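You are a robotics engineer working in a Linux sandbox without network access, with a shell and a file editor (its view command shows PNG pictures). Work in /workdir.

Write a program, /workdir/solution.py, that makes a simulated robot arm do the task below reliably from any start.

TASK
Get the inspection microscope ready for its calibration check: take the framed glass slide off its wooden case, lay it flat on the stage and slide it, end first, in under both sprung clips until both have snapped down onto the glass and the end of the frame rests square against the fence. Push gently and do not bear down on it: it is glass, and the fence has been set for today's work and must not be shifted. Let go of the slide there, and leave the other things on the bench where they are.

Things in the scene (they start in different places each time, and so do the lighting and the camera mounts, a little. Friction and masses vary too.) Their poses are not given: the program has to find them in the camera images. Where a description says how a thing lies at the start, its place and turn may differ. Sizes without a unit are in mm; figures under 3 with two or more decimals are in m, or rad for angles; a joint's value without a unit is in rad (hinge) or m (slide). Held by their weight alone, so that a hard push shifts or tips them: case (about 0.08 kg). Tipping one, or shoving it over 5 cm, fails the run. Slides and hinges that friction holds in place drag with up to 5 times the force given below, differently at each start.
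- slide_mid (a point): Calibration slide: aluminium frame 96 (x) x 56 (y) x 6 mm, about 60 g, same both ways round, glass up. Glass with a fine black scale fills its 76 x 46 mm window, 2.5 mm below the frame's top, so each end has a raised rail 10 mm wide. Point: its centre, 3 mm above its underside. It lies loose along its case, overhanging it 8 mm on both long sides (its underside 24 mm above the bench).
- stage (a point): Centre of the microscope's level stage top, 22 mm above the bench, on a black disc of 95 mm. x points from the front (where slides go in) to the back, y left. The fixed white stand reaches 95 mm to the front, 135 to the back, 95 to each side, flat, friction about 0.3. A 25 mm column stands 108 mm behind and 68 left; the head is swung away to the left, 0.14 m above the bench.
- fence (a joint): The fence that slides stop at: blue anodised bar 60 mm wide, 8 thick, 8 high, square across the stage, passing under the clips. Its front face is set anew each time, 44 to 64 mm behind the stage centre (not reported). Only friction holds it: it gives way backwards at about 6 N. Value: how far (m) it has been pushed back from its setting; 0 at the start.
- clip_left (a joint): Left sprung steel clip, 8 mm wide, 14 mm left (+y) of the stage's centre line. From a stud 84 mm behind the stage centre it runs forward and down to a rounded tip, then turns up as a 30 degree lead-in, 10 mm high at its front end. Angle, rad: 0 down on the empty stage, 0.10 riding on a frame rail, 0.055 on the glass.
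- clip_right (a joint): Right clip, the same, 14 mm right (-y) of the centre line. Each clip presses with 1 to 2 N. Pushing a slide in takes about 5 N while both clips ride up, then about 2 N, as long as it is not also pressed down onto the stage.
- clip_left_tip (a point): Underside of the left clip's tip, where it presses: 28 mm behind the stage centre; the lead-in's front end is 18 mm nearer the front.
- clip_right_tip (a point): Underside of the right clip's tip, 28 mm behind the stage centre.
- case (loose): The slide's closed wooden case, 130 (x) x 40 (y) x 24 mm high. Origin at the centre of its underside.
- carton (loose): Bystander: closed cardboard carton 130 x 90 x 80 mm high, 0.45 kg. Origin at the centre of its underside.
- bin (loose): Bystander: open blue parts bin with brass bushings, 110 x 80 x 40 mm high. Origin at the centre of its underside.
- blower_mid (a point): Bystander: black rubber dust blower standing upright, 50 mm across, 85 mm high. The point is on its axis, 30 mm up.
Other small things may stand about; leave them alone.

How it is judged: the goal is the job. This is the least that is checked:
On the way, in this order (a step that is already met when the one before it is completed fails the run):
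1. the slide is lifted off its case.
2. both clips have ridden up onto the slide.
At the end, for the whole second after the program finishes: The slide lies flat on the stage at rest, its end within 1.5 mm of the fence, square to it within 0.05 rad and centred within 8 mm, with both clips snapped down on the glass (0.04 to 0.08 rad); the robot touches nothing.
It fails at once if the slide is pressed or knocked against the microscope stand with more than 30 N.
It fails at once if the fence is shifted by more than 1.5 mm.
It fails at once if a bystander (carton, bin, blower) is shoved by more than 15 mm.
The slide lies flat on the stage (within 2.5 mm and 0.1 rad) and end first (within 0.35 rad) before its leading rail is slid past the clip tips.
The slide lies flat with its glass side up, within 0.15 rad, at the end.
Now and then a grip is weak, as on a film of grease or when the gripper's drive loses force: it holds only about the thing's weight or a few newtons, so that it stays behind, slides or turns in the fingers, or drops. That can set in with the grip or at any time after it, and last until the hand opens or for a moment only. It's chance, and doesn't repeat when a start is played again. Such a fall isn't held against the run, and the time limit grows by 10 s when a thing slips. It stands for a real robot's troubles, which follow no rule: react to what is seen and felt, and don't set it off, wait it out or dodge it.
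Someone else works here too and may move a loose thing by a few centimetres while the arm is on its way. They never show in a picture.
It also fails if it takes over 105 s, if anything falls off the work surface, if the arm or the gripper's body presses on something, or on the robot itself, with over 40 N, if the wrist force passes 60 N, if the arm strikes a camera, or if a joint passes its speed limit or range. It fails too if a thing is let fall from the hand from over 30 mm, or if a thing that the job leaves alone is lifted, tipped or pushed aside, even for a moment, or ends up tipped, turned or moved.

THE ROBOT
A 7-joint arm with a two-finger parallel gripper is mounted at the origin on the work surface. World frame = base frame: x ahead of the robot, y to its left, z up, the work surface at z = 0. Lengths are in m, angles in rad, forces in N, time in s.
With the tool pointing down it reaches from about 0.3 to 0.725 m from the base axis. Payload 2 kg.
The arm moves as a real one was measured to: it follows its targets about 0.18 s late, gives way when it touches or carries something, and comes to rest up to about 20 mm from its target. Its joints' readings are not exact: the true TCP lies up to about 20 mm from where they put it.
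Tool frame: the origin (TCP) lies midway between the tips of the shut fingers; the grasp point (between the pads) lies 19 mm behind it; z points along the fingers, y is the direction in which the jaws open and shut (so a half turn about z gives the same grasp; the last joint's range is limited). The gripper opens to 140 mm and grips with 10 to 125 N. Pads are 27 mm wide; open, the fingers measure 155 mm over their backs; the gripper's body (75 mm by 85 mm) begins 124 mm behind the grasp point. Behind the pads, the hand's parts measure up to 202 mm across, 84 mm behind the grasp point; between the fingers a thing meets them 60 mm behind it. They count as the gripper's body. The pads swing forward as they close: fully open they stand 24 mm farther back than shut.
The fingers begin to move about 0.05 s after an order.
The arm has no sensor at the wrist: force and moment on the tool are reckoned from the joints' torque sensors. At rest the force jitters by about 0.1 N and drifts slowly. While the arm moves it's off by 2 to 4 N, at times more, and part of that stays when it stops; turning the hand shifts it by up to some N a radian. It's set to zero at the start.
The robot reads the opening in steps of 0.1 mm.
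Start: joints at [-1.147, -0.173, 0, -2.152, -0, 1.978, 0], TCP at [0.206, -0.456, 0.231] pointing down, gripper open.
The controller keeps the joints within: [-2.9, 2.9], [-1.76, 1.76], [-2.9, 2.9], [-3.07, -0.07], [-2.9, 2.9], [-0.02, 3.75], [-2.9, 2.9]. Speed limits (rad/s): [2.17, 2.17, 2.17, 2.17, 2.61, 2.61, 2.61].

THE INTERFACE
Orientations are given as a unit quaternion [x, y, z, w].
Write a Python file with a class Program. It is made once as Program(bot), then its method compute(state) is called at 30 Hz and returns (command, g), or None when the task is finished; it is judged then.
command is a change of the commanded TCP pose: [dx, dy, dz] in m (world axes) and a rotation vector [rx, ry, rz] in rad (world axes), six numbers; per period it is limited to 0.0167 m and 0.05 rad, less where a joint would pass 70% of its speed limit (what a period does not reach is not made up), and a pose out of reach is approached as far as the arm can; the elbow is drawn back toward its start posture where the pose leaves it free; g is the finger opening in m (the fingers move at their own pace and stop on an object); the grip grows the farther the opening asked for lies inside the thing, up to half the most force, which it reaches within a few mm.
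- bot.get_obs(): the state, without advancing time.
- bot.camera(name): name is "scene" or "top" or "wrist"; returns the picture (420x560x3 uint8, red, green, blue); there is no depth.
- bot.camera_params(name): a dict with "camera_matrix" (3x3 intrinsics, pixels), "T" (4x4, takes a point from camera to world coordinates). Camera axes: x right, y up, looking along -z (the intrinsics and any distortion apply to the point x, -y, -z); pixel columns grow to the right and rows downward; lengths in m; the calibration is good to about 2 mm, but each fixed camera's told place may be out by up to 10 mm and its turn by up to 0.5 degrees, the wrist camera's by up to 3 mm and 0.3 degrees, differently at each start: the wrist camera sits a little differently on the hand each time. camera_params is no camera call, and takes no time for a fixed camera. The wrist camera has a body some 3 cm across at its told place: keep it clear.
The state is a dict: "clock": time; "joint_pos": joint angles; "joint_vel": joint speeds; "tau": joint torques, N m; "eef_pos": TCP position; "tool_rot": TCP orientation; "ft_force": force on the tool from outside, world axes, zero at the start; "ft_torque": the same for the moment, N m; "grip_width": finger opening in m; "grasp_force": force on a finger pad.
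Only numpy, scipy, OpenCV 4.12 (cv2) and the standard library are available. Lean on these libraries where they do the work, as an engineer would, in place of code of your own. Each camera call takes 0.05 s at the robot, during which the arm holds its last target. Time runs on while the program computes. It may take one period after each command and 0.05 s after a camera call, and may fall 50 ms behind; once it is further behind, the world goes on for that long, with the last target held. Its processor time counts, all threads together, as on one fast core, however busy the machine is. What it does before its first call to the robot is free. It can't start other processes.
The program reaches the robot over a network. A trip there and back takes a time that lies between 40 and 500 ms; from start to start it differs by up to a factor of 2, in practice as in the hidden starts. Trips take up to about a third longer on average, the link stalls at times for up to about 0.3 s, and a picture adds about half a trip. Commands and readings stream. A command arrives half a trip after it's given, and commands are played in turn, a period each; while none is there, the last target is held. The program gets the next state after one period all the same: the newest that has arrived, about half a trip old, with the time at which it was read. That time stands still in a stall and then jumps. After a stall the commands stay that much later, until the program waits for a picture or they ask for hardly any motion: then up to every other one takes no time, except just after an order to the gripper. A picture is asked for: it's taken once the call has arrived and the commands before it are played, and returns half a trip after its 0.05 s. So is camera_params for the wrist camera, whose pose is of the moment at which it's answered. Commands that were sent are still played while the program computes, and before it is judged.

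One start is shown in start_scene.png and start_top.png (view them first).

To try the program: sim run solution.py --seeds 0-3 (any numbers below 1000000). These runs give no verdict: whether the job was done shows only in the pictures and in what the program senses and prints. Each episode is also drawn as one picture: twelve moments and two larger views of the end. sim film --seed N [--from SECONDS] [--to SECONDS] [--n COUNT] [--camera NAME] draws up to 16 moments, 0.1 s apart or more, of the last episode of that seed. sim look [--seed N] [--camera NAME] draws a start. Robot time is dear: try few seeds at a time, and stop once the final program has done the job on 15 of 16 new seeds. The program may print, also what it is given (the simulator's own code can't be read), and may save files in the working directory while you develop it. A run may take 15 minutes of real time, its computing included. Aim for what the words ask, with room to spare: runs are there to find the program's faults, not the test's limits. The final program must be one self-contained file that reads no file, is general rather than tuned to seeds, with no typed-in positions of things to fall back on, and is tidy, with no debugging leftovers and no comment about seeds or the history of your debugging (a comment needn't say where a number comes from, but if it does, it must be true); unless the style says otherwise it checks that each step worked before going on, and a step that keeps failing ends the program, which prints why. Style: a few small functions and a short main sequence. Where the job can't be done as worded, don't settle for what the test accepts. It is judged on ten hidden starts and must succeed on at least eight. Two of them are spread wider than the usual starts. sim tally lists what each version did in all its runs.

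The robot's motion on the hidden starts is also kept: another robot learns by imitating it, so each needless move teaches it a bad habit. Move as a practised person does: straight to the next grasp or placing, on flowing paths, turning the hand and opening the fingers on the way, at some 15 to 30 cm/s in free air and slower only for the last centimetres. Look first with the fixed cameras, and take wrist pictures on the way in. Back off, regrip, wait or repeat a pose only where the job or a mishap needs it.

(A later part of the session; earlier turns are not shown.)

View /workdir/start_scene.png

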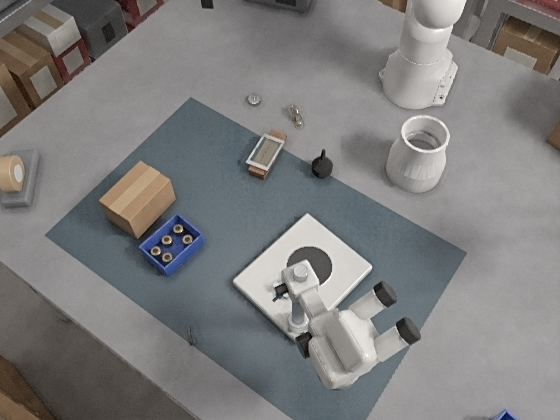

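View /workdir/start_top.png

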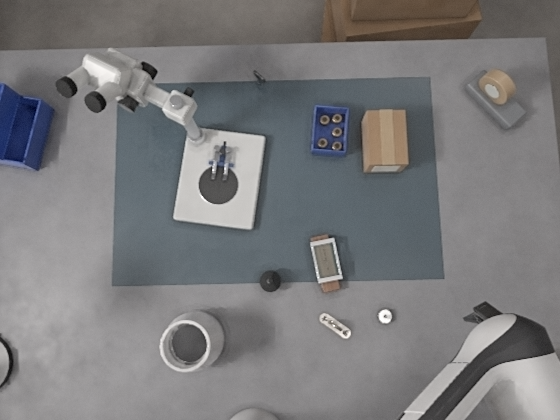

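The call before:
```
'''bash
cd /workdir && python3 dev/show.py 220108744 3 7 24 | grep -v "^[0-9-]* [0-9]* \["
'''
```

```text
 7.03 [461.0 -414.6  28.3] e [ -0.3   0.7   0.4   1.6  -0.3   1.4] c [  7.0  -2.2   2.8] F [ -0.2   0.5  -0.2] 62.0 0 grasp
 7.13 [461.0 -414.6  28.3] e [ -0.3   0.8   0.4   1.6  -0.3   1.4] c [  7.7  -2.9   2.9] F [ -0.3   0.5  -0.2] 62.0 0 grasp
 7.24 [461.0 -414.6  28.3] e [ -0.3   0.8   0.4   1.6  -0.3   1.4] c [  8.5  -3.6   3.1] F [ -0.3   0.4  -0.3] 57.8 0 grasp/hold
 7.33 [461.0 -414.6  28.3] e [ -0.3   0.7   0.4   1.5  -0.4   1.1] c [  8.9  -4.0   3.1] F [ -0.5   0.8   1.5] 55.8 3 grasp/hold
 7.42 [462.1 -414.5  28.8] e [  0.3   0.3   0.9   0.6  -1.7   0.4] c [  6.1  -1.9   5.1] F [ -0.1   0.4  -0.1] 53.5 40 lay/carry/move
 7.53 [465.0 -411.4  28.8] e [  0.4   0.2   0.9   0.4  -1.8  -0.5] c [  2.0   1.3   8.1] F [ -0.9   1.0   0.3] 53.4 40 lay/carry/move
 7.62 [470.3 -405.5  28.8] e [  0.5   0.2   1.0   0.1  -1.7  -1.3] c [ -1.7   4.3   9.4] F [ -1.1   1.1  -0.4] 53.4 40 lay/carry/move
 7.74 [477.4 -397.3  28.9] e [  0.5   0.1   1.0  -0.1  -1.7  -2.0] c [ -3.9   6.5   8.9] F [ -1.0   1.0  -1.0] 53.4 40 lay/carry/move
 7.83 [486.0 -387.4  29.2] e [  0.9  -0.2  -0.3  -0.5  -2.4  -2.6] c [ -5.5   7.7   8.5] F [ -1.3   0.9  -2.1] 53.4 40 lay/carry/move
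 7.94 [496.0 -376.5  32.5] e [  1.9  -1.3  -7.0  -0.8  -3.2   0.3] c [ -5.7   7.7   8.5] F [  0.2   0.2  -2.7] 53.4 40 lay/carry/move
 8.03 [504.4 -362.2  41.3] e [  1.2  -2.8 -16.3   1.9   1.4   3.4] c [ -2.9   5.7   7.8] F [  1.6  -0.5  -3.3] 53.4 40 lay/carry/move
 8.12 [513.0 -343.9  57.4] e [  1.1  -7.8 -23.0   3.1   4.6   6.0] c [  0.1   3.9   7.1] F [ -0.2   0.4  -1.7] 53.4 40 lay/carry/move
 8.23 [523.2 -317.1  83.6] e [  4.1 -14.8 -18.2   2.6   5.5   4.2] c [  0.7   3.6   6.7] F [ -0.9  -2.3  -2.0] 53.4 40 lay/carry/move
 8.32 [533.3 -283.4 105.5] e [  9.2 -23.2 -11.5   0.2   1.2   6.3] c [  0.5   3.6   6.4] F [ -1.3   0.0   1.4] 53.4 40 lay/carry/move
 8.44 [543.1 -233.2 125.1] e [ 16.4 -18.2  -0.6  -4.3 -12.3   4.7] c [  0.3   3.6   6.2] F [  0.9   0.5   0.6] 53.4 40 lay/carry/move
 8.53 [546.1 -190.4 131.8] e [ 18.9 -20.4   2.4  -6.2 -14.9  11.3] c [  0.1   3.6   6.1] F [  1.0  -0.6   0.2] 53.4 40 lay/carry/move
 8.62 [543.3 -145.2 133.8] e [ 17.4 -17.9   3.9  -5.7  -9.9  15.6] c [ -0.0   3.5   6.0] F [  0.2   0.8   0.3] 53.4 40 lay/carry/move
 8.74 [534.5 -92.9 132.1] e [ 11.1  -4.5   3.0  -3.9   0.5  11.6] c [ -0.2   3.3   5.9] F [  0.9   1.1  -1.6] 53.4 40 lay/carry/move
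 8.83 [529.0 -59.3 129.5] e [  8.6  -5.3   2.6  -4.5   2.9  13.5] c [  0.8   3.3   4.3] F [  0.5   2.7  -0.4] 53.4 40 lay/carry/move
 8.93 [524.0 -31.2 126.2] e [  6.8  -6.4   2.8  -5.5   2.8  14.2] c [  2.4   1.4   1.9] F [  0.2   1.4  -2.1] 53.4 40 lay/carry/move
 9.02 [519.5  -8.1 122.3] e [  5.3  -7.1   3.5  -6.6   1.7  14.0] c [  3.3  -1.0   0.6] F [  0.7   0.7  -0.4] 53.4 40 lay/carry/move
 9.13 [514.9  14.4 115.9] e [  3.2  -2.8   3.2  -7.5  -0.3  10.1] c [  3.4  -2.0   0.5] F [  0.5   0.6  -0.9] 53.4 40 lay/carry/move
 9.21 [512.5  25.2 111.2] e [  2.5  -4.7   5.6  -8.4  -1.7  11.1] c [  3.4  -1.9   0.5] F [  1.1   1.1  -1.0] 53.4 40 lay/carry/move
 9.34 [508.7  36.4 102.7] e [ -0.2  -0.7   4.4  -8.0  -3.3   6.1] c [  3.4  -1.8   0.5] F [ -1.6   1.2  -0.2] 53.4 40 lay/carry/move
 9.43 [507.4  40.1  96.4] e [ -1.0  -0.0   4.3  -7.1  -2.5   5.0] c [  4.0  -0.8   0.7] F [ -0.2  -0.1  -0.7] 53.4 40 lay/carry/move
-- picture 3
 9.93 [507.5  40.7  83.3] e [ -0.7  -0.8  -1.7  -4.5   1.2   0.7] c [  5.9   0.0   1.5] F [ -1.1   1.3   0.0] 53.4 40 lay/carry/lower
10.02 [507.4  42.6  83.3] e [ -0.7  -0.5  -1.7  -4.5   1.0   1.2] c [  6.3  -1.0   1.7] F [ -1.2   1.7  -0.1] 53.4 40 lay/carry/lower
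10.12 [507.2  45.5  83.3] e [ -0.7  -0.3  -1.7  -4.5   0.9   1.7] c [  3.8  -1.5   0.8] F [ -0.8   1.5   0.1] 55.5 7 lay/carry/lower
10.22 [506.9  48.6  83.3] e [ -0.7  -0.3  -1.7  -4.5   0.8   1.7] c [  3.5  -1.5   0.8] F [ -1.0   1.3   0.0] 55.6 6 lay/carry/lower
10.32 [507.4  51.2  83.3] e [ -0.3  -0.4  -1.0  -4.3  -0.6   1.1] c [  3.5  -1.4   0.8] F [ -0.8   1.5  -0.5] 55.6 6 lay/carry/lower
10.42 [509.3  52.0  81.8] e [ -0.0   0.1   1.5  -3.8  -3.2   1.0] c [  3.4  -1.4   0.8] F [ -1.6   0.3  -0.3] 55.6 6 lay/carry/lower
10.52 [511.9  50.6  77.1] e [  0.0   0.1   3.6  -3.9  -5.9   1.0] c [  3.4  -1.3   0.9] F [ -0.8   0.3   0.5] 55.6 6 lay/carry/lower
10.62 [514.2  47.9  69.4] e [ -0.4  -0.4   4.0  -3.9  -6.6   0.8] c [  3.3  -1.3   0.9] F [  0.0   0.4  -0.2] 55.6 6 lay/carry/lower
10.70 [515.6  45.8  61.8] e [ -1.2  -0.5   5.1  -3.6  -4.5   1.9] c [  3.2  -1.2   0.9] F [ -0.8   0.7  -0.9] 55.6 6 lay/carry/lower
10.82 [517.4  43.4  50.8] e [ -0.8  -1.5   1.9  -3.4  -3.0   0.5] c [  3.0  -0.8   0.9] F [ -1.0   1.3  -1.9] 55.6 6 lay/carry/lower
10.92 [518.2  42.7  43.8] e [ -0.7  -1.4   1.2  -3.0  -1.2   0.9] c [  3.6   1.4   1.5] F [  1.5   1.6   0.1] 55.6 6 lay/carry/lower
11.02 [518.5  42.8  38.2] e [ -0.6  -1.0  -0.2  -2.7   0.3   0.8] c [  2.2   3.1   3.4] F [  1.4   1.8  -1.5] 55.6 6 lay/carry/hold
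11.12 [518.6  43.2  34.8] e [ -0.6  -0.5  -1.2  -2.5   1.5   0.9] c [ -0.5   2.5   6.7] F [  0.5   1.4  -1.7] 55.6 6 lay/carry/hold
-- picture 4
11.58 [518.6  43.9  33.4] e [ -0.5   0.2  -1.5  -3.2   1.9   2.5] c [  0.8   2.7   6.0] F [  0.2   1.2  -1.9] 55.6 6 lay/lower
11.66 [518.6  43.8  33.4] e [ -0.6   0.2  -1.5  -3.3   1.9   2.5] c [  3.1   3.4   2.2] F [  0.1   1.1  -1.9] 55.6 6 lay/lower
11.78 [518.6  43.7  33.4] e [ -0.6   0.1  -1.5  -3.3   1.9   2.5] c [  2.6   3.3   1.3] F [  0.1   0.9  -2.1] 55.6 6 lay/lower
11.88 [518.6  43.5  33.4] e [ -0.6   0.1  -1.5  -3.4   1.9   2.4] c [  2.6   3.4   1.3] F [  0.2   1.1  -2.2] 55.6 6 lay/lower
11.97 [518.7  43.3  33.4] e [ -0.6   0.0  -1.4  -3.3   1.9   1.8] c [  2.6   3.5   1.3] F [  0.2   1.0  -2.3] 55.6 6 lay/lower
12.07 [518.8  43.2  33.4] e [ -0.4   0.0  -0.8  -3.1   1.4   1.2] c [  2.6   3.6   1.3] F [  0.0   1.0  -2.3] 55.6 6 lay/lower
12.18 [519.2  43.3  33.3] e [ -0.0   0.0   0.2  -2.8  -0.1   0.7] c [  2.6   3.6   1.3] F [  0.0   1.3  -2.1] 55.6 6 lay/lower
12.27 [519.2  43.4  32.8] e [  0.0  -0.0   1.0  -2.6  -1.0   0.3] c [  2.7   3.5   1.3] F [  0.1   1.1  -2.0] 55.6 6 lay/lower
12.38 [519.1  43.5  31.6] e [ -0.1  -0.1   1.3  -2.3  -1.5  -0.1] c [  2.7   3.4   1.3] F [  0.0   1.1  -1.3] 55.6 6 lay/lower
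12.47 [519.0  43.7  30.2] e [ -0.2  -0.1   1.3  -2.1  -1.7  -0.4] c [  2.7   3.3   1.3] F [  0.7   1.1  -1.1] 55.6 6 lay/lower
12.58 [518.9  43.9  28.4] e [ -0.3  -0.1   0.8  -1.8  -1.5  -0.6] c [  3.1   3.3   1.4] F [  1.3   0.8  -1.7] 55.6 6 lay/lower
12.68 [518.8  44.2  27.1] e [ -0.3  -0.1   0.7  -1.7  -1.2  -0.6] c [  4.1   3.4   1.6] F [  0.9   0.6  -1.2] 55.6 6 lay/lower
12.78 [518.8  44.5  25.9] e [ -0.3   0.1   0.4  -1.5  -0.9  -0.3] c [  5.2   3.5   1.8] F [  0.9   1.6  -0.4] 55.6 6 lay/lower
12.84 [518.8  44.6  25.5] e [ -0.2   0.0   0.6  -1.5  -1.1  -0.3] c [  5.8   3.6   2.1] F [  0.3   1.6   0.6] 55.6 6 lay/lower
12.97 [518.9  44.6  25.5] e [ -0.2  -0.1   1.0  -1.6  -1.2  -0.7] c [  5.9   3.5   2.5] F [  0.3   1.7   0.8] 55.6 6 lay/hold
13.07 [518.9  44.6  25.5] e [ -0.2  -0.1   1.2  -1.7  -1.3  -1.1] c [  5.8   3.5   3.0] F [  0.3   1.8   0.7] 55.6 6 lay/hold
13.18 [518.9  44.6  25.5] e [ -0.2  -0.1   1.3  -1.6  -1.3  -1.2] c [  4.6   3.3   3.2] F [  0.3   1.8   0.8] 55.6 6 lay/hold
13.25 [518.9  44.6  25.4] e [ -0.2  -0.1   1.3  -1.6  -1.2  -1.2] c [  3.8   3.2   3.3] F [  0.6   2.0   0.8] 55.6 6 lay/lower
13.38 [518.9  44.6  25.4] e [ -0.2  -0.1   1.3  -1.6  -1.2  -1.2] c [  7.2   3.7   2.8] F [  0.3   2.0   0.8] 55.6 6 lay/lower
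13.45 [518.9  44.6  25.4] e [ -0.1  -0.1   1.3  -1.5  -1.2  -1.3] c [  8.8   3.9   2.5] F [  0.2   1.9   0.5] 55.6 6 lay/lower
13.57 [518.9  44.6  25.4] e [ -0.1  -0.1   1.3  -1.6  -1.2  -1.4] c [  8.3   3.9   2.4] F [ -0.0   1.9   0.7] 55.6 6 lay/lower
13.68 [518.9  44.6  25.4] e [ -0.1  -0.1   1.3  -1.5  -1.2  -1.4] c [  7.9   3.8   2.3] F [  0.1   1.8   0.6] 55.6 6 lay/lower
13.77 [518.9  44.6  25.4] e [ -0.1  -0.1   1.5  -1.3  -1.2  -1.3] c [  8.0   3.8   2.3] F [  0.1   1.8   0.8] 55.6 6 lay/lower
13.88 [519.0  44.6  25.4] e [ -0.0  -0.1   2.0  -1.0  -1.4  -1.2] c [  8.4   3.9   2.4] F [  0.0   1.8   1.0] 55.6 6 lay/lower
13.98 [519.2  44.7  25.4] e [  0.2  -0.0   2.6  -0.9  -1.9  -1.1] c [  9.0   3.9   2.5] F [  0.2   1.9   1.4] 55.6 6 lay/lower
14.07 [519.4  44.7  25.4] e [  0.3   0.0   3.1  -0.8  -2.5  -1.0] c [  7.0   3.7   2.8] F [  0.5   1.8   1.4] 55.6 6 lay/lower
14.15 [519.5  44.7  25.4] e [  0.5   0.1   3.4  -0.7  -2.9  -0.9] c [  4.0   3.3   3.3] F [  0.5   1.8   1.6] 55.6 6 lay/hold
14.28 [519.7  44.8  25.4] e [  0.6   0.1   3.7  -0.6  -3.2  -0.8] c [  1.5   3.0   3.7] F [  0.3   2.1   1.3] 55.8 6 lay/hold
14.38 [519.8  44.8  25.4] e [  0.8   0.1   3.8  -0.6  -3.3  -0.7] c [  1.5   2.9   3.7] F [  0.8   2.0   1.2] 55.8 6 lay/hold
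14.47 [520.0  44.8  25.4] e [  0.9   0.1   3.8  -0.6  -3.4  -0.7] c [  1.7   3.0   3.6] F [  0.6   1.9   1.3] 55.8 6 release/hold
14.58 [520.1  44.8  25.4] e [  1.1   0.1   3.8  -0.9  -3.5  -0.7] c [  2.1   3.0   3.3] F [  0.5   2.0   1.1] 55.8 6 release/hold
-- picture 5
14.68 [520.1  44.8  25.4] e [  1.1   0.1  -0.0  -1.0  -3.5  -0.7] c [  1.4   2.9   3.4] F [  0.6   1.9   1.2] 55.8 6 reach/lower
15.28 [520.0  45.2  25.1] e [  1.0   0.2  -0.3  -0.2  -2.9  -0.5] c [  1.2   3.0   3.4] F [  0.7   1.4  -0.8] 78.0 0 reach/lower
15.38 [520.0  45.6  25.1] e [  1.0   0.2  -0.3  -0.2  -2.9  -0.5] c [  1.2   3.2   3.4] F [  0.6   1.5  -0.8] 78.0 0 reach/lower
15.49 [520.0  46.1  25.2] e [  1.0   0.2  -0.3  -0.2  -2.9  -0.5] c [  1.1   3.3   3.5] F [  0.7   1.5  -0.8] 78.0 0 reach/lower
15.58 [520.0  46.4  25.2] e [  1.1   0.2  -0.2  -0.2  -3.1  -0.6] c [  1.0   3.3   3.5] F [  0.7   1.4  -0.8] 78.0 0 reach/lower
15.68 [520.1  46.5  25.3] e [  1.0   0.1  -0.1   0.2  -4.0  -0.9] c [  0.9   3.3   3.5] F [  0.4   1.2  -0.8] 78.0 0 reach/lower
15.76 [520.1  46.5  25.5] e [  0.8   0.0   0.0   0.6  -4.7  -1.2] c [  0.9   3.1   3.5] F [  0.4   1.0  -0.7] 78.0 0 reach/lower
15.88 [520.2  46.4  25.8] e [  0.7  -0.1   0.3   0.9  -4.5  -1.6] c [  0.8   2.9   3.5] F [ -0.2   1.6  -0.6] 78.0 0 grasp/hold
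15.98 [520.3  46.4  25.9] e [  0.7  -0.1   0.4   1.0  -4.5  -1.4] c [  0.8   2.9   3.5] F [ -0.2   1.7  -1.0] 78.0 0 grasp/hold
-- picture 6
16.07 [520.5  46.5  26.0] e [  0.8  -0.1   0.4   1.0  -4.6  -1.0] c [  0.7   2.9   3.5] F [ -0.3   1.9  -0.9] 78.0 0 grasp
16.73 [520.4  46.9  25.7] e [  0.7   0.4   0.1   0.9  -2.9  -0.2] c [  0.7   2.9   3.5] F [  0.3   1.2  -0.9] 62.0 0 grasp
16.83 [520.4  46.9  25.7] e [  0.7   0.4   0.1   0.9  -2.8  -0.2] c [  0.6   2.9   3.5] F [  0.1   1.1  -0.8] 62.0 0 grasp/hold
16.90 [520.4  46.9  25.7] e [  0.7   0.4   0.1   0.9  -2.9  -0.2] c [  0.6   2.8   3.5] F [  0.2   1.0  -0.7] 57.8 0 grasp/hold
17.02 [520.6  46.9  26.1] e [  0.9   0.4   0.5   0.8  -2.4  -0.1] c [  0.4   2.8   3.4] F [  0.5   1.4  -0.9] 54.2 27 grasp/hold
17.12 [520.8  46.9  26.2] e [  1.1   0.4   0.6   0.7  -2.2  -0.1] c [  0.1   2.8   2.8] F [  0.1   1.4  -0.2] 53.4 40 insert/push/step
17.22 [520.8  46.8  26.2] e [  1.1   0.4   0.6   0.6  -2.2  -0.0] c [  0.0   2.7   2.6] F [  0.1   1.5   0.0] 53.4 40 insert/push/step
17.32 [520.6  46.6  25.9] e [  0.9   0.4   0.3   0.4  -1.6  -0.0] c [  0.0   2.7   2.6] F [  0.2   1.8  -0.9] 55.9 2 insert/push/step
17.43 [520.6  46.4  25.8] e [  0.9   0.4   0.2   0.3  -1.4   0.1] c [  0.0   2.7   2.6] F [  0.3   1.8  -0.5] 55.9 1 insert/push/step
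17.52 [520.6  46.2  25.8] e [  0.5   0.4  -0.4   0.2  -1.2   0.1] c [  0.0   2.6   2.6] F [  0.1   1.7  -0.6] 55.9 1 insert/push/step
17.62 [520.9  45.9  25.8] e [ -0.5   0.3  -0.4  -0.0  -0.4  -0.0] c [  4.9   2.8   4.0] F [ -0.2   1.8  -0.9] 55.9 1 insert/push/step
17.73 [522.3  45.6  25.9] e [ -1.2   0.2  -0.4  -0.1  -0.0  -0.0] c [ 12.8   3.0   6.3] F [ -0.9   2.2  -1.0] 55.9 1 insert/push/step
17.82 [524.2  45.3  26.0] e [ -1.8   0.1  -0.2  -0.2   0.0  -0.1] c [ 15.6   3.0   7.2] F [ -1.6   2.1  -1.3] 55.9 1 insert/push/step
17.92 [527.1  45.0  26.3] e [ -1.7   0.0   0.0  -0.1  -1.3  -0.2] c [ 16.2   3.1   7.4] F [ -2.3   1.1  -1.7] 55.9 1 insert/push/step
18.02 [533.1  44.8  27.7] e [  1.4   0.0   1.3   0.5  -7.0  -0.3] c [ 16.3   3.0   7.4] F [ -1.3   0.3  -1.2] 55.9 1 insert/push/step
18.12 [540.0  44.7  29.7] e [  5.4  -0.0   3.3   1.1 -14.4  -0.5] c [ 15.3   3.0   7.2] F [  1.0  -0.7  -1.7] 55.9 1 insert/push/step
18.22 [546.8  44.5  31.5] e [  9.5  -0.1   5.0   1.7 -21.3  -0.6] c [  9.1   2.2   5.3] F [ -0.3  -0.4  -1.0] 55.8 1 insert/push/step
18.32 [552.3  44.4  32.6] e [ 12.6  -0.2   6.2   2.1 -26.6  -0.8] c [  0.7   0.8   3.5] F [ -0.6  -0.0  -1.3] 52.0 0 release/hold
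18.41 [554.8  44.5  32.5] e [ 13.1  -0.1   6.0   2.3 -27.9  -0.8] c [  0.7  -0.6   3.4] F [  0.5   0.1  -1.4] 52.0 0 release/hold
-- picture 7
19.07 [546.8  44.4  26.1] e [  2.0  -0.1  -0.4  -2.0   2.1   1.6] c [ -0.3   0.0   4.5] F [  0.6   0.0   0.0] 78.0 0 reach/lower
19.17 [546.9  43.4  26.1] e [  2.0  -0.2  -0.4  -2.0   2.1   1.5] c [ -1.5   1.4   6.1] F [  0.8   0.0   0.0] 78.0 0 reach/lower
19.26 [547.0  41.8  26.1] e [  2.1  -0.2  -0.4  -2.0   2.1   1.5] c [ -2.3   2.1   7.0] F [  0.8   0.0   0.1] 78.0 0 reach/lower
19.37 [547.2  39.9  26.1] e [  2.1  -0.2  -0.4  -2.0   2.1   1.5] c [ -2.4   2.4   7.0] F [  0.8   0.1   0.1] 78.0 0 reach/lower
19.48 [547.3  38.0  26.1] e [  2.4  -0.2  -0.4  -2.0   2.1   1.2] c [ -2.5   2.5   7.1] F [  1.1   0.1   0.2] 78.0 0 reach/lower
19.57 [546.3  36.2  25.6] e [  3.2  -0.5  -0.7  -2.0   3.2   0.4] c [ -2.6   2.6   7.1] F [  1.1  -0.3   0.1] 78.0 0 reach/lower
19.68 [542.5  34.5  24.6] e [  2.4  -1.0  -1.4  -2.2   6.6  -0.2] c [ -2.7   2.9   7.1] F [  0.5   0.7  -0.1] 78.0 0 reach/lower
19.77 [538.7  33.6  24.1] e [  2.4  -1.3  -1.6  -2.2   8.2  -1.0] c [ -2.8   3.0   7.2] F [  0.4  -0.5  -0.5] 78.0 0 reach/lower
19.87 [534.7  33.3  23.9] e [  2.3  -1.2  -1.4  -2.2   8.6  -1.3] c [ -2.8   3.0   7.3] F [  0.2   0.1  -1.9] 78.0 0 reach/lower
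19.97 [530.8  33.4  23.9] e [  2.0  -1.1  -1.1  -2.1   8.5  -1.4] c [ -2.8   2.8   7.4] F [ -0.4   0.1  -1.4] 78.0 0 reach/lower
20.07 [527.3  33.8  23.9] e [  1.5  -0.9  -0.8  -1.8   8.1  -1.4] c [ -2.8   2.7   7.4] F [  0.2   1.1  -0.7] 78.0 0 reach/lower
20.17 [524.4  34.1  24.0] e [  0.8  -0.9  -0.5  -1.5   7.5  -1.3] c [ -2.8   2.7   7.5] F [ -0.0   0.7  -0.6] 78.0 0 reach/lower
20.24 [522.7  34.2  24.1] e [  0.6  -0.9  -0.2  -1.5   6.9  -1.4] c [ -2.8   2.8   7.5] F [  0.3   1.1  -0.8] 78.0 0 grasp/hold
20.31 [521.5  34.2  24.2] e [  0.3  -0.9  -0.1  -1.4   6.4  -1.4] c [ -2.8   2.9   7.5] F [ -0.7   0.9  -0.7] 78.0 0 grasp/hold
-- picture 8
21.00 [519.7  34.4  25.0] e [ -1.2  -0.8   0.7  -0.8   3.0  -0.4] c [ -2.1   3.0   6.4] F [ -0.4   1.1  -0.3] 62.0 0 grasp
21.10 [519.5  34.4  24.8] e [ -1.3  -0.8   0.6  -0.8   3.1  -0.3] c [ -0.8   3.2   4.8] F [ -0.3   1.0   0.0] 62.0 0 grasp
21.19 [519.5  34.4  24.8] e [ -1.4  -0.8   0.5  -0.8   3.1  -0.3] c [  0.8   3.4   3.3] F [ -0.5   1.0   0.1] 62.0 0 grasp/hold
21.30 [520.2  34.2  26.0] e [ -0.7  -1.0   1.8  -0.4   0.7  -0.9] c [  2.5   3.6   1.6] F [ -0.0   1.8   0.1] 56.3 0 grasp/hold
21.40 [520.4  34.4  26.4] e [ -0.4  -0.8   2.2  -0.2  -0.2  -0.6] c [  3.0   3.6   1.5] F [ -1.5   1.3   8.1] 53.8 34 insert/push/step
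21.49 [520.5  34.8  26.6] e [ -0.4  -0.8   2.3  -0.2  -0.6  -0.6] c [  2.2   3.7   2.2] F [  0.1   1.0   0.7] 53.4 40 insert/push/step
21.57 [520.4  35.5  26.6] e [ -0.3  -0.8   2.3  -0.2  -0.6  -0.6] c [ -1.1   3.7   2.7] F [  0.1   1.0   1.0] 53.4 40 insert/push/step
21.70 [520.4  36.6  26.6] e [ -0.3  -0.8   2.3  -0.2  -0.6  -0.6] c [ -1.1   3.8   2.7] F [  0.1   0.9   1.1] 53.4 40 insert/push/step
21.80 [520.3  37.9  26.6] e [ -0.4  -0.8   0.2  -0.2  -0.6  -0.5] c [  0.9   3.9   3.3] F [  0.1   0.8   1.0] 53.4 40 insert/push/step
21.90 [520.3  39.3  26.6] e [ -1.0  -0.6   0.2   0.0  -0.8  -0.0] c [  8.0   4.0   5.4] F [  0.2   1.0   0.1] 53.4 40 insert/push/step
22.01 [520.8  40.9  26.6] e [ -1.9  -0.2   0.2   0.7  -1.2   0.6] c [ 13.6   4.2   7.0] F [ -0.1   1.2  -0.2] 53.4 40 insert/push/step
22.10 [521.9  42.2  26.7] e [ -2.8   0.1   0.2   1.2  -1.7   1.7] c [ 14.9   4.3   7.4] F [ -1.1   1.2  -1.3] 53.4 40 insert/push/step
22.20 [525.3  43.4  27.1] e [ -1.9   0.4   0.6   1.7  -4.9   2.5] c [ 15.2   4.3   7.5] F [ -0.6   1.1  -1.8] 53.4 40 insert/push/step
22.30 [529.8  44.2  27.4] e [ -0.0   0.5   0.9   2.2  -8.4   2.6] c [ 15.2   4.2   7.5] F [ -2.5   0.5  -2.5] 53.4 39 insert/push/step
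22.40 [532.5  44.8  27.0] e [  0.1   0.6   0.5   2.2  -7.9   2.6] c [ 15.2   4.2   7.5] F [ -2.8   0.5  -2.4] 53.4 39 insert/push/step
22.49 [534.2  45.2  26.9] e [ -0.7   0.7   0.3   2.1  -6.7   2.7] c [ 15.2   4.1   7.5] F [ -5.1   0.6   1.5] 53.4 40 insert/push/step
22.59 [535.4  45.5  26.9] e [ -1.7   0.8   0.3   1.9  -4.4   2.5] c [ 15.2   4.1   7.5] F [ -4.7   0.9  -0.4] 53.4 40 insert/push/step
22.70 [536.3  45.7  27.0] e [ -2.7   1.0   0.3   1.7  -1.8   2.2] c [ 14.3   4.0   7.2] F [ -4.7   0.8   0.6] 53.4 40 insert/push/step
22.80 [536.5  45.8  27.0] e [ -3.8   1.1   0.3   1.5   1.2   2.0] c [ 13.1   3.8   6.9] F [ -5.0   1.4   1.2] 53.4 40 insert/push/step
22.89 [536.8  45.8  27.0] e [ -4.6   1.2   0.3   1.3   3.1   2.0] c [ 12.2   3.5   6.6] F [ -5.5   1.5   1.0] 53.4 40 insert/push/step
22.99 [537.1  45.8  27.1] e [ -4.9   1.2   0.3   1.1   4.4   1.9] c [ 11.2   3.2   6.3] F [ -4.3   1.4   0.8] 53.4 40 insert/push/step
23.09 [538.9  45.6  27.3] e [ -3.5   1.1   0.6   1.2   2.7   1.5] c [  8.4   2.8   5.5] F [ -1.8   1.3  -1.2] 53.4 40 insert/push/step
23.21 [542.0  45.3  27.1] e [ -0.6   0.8   0.4   1.3   0.8   0.7] c [  6.8   2.6   5.1] F [ -1.5   0.4  -0.3] 53.4 40 insert/push/step
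23.29 [543.6  45.3  27.0] e [  0.9   0.8   0.3   1.3  -0.2   0.5] c [  6.4   2.6   5.0] F [ -1.6   0.7   0.2] 53.4 40 insert/hold
-- picture 9
23.38 [544.2  45.4  27.0] e [  1.6   0.9   0.3   1.4  -0.6   0.5] c [  6.3   2.5   5.0] F [ -1.4   0.5  -0.0] 53.4 40 insert/push/step
23.84 [544.2  45.4  27.0] e [  1.5   0.9   0.2   1.4  -0.6   0.5] c [  6.2   2.5   4.9] F [ -1.4   0.5   0.3] 53.4 40 insert/push/step
23.90 [544.2  45.4  27.0] e [  1.6   0.9   0.2   1.4  -0.6   0.5] c [  6.2   2.6   4.9] F [ -1.4   0.5   0.3] 53.4 40 insert/push/step
```

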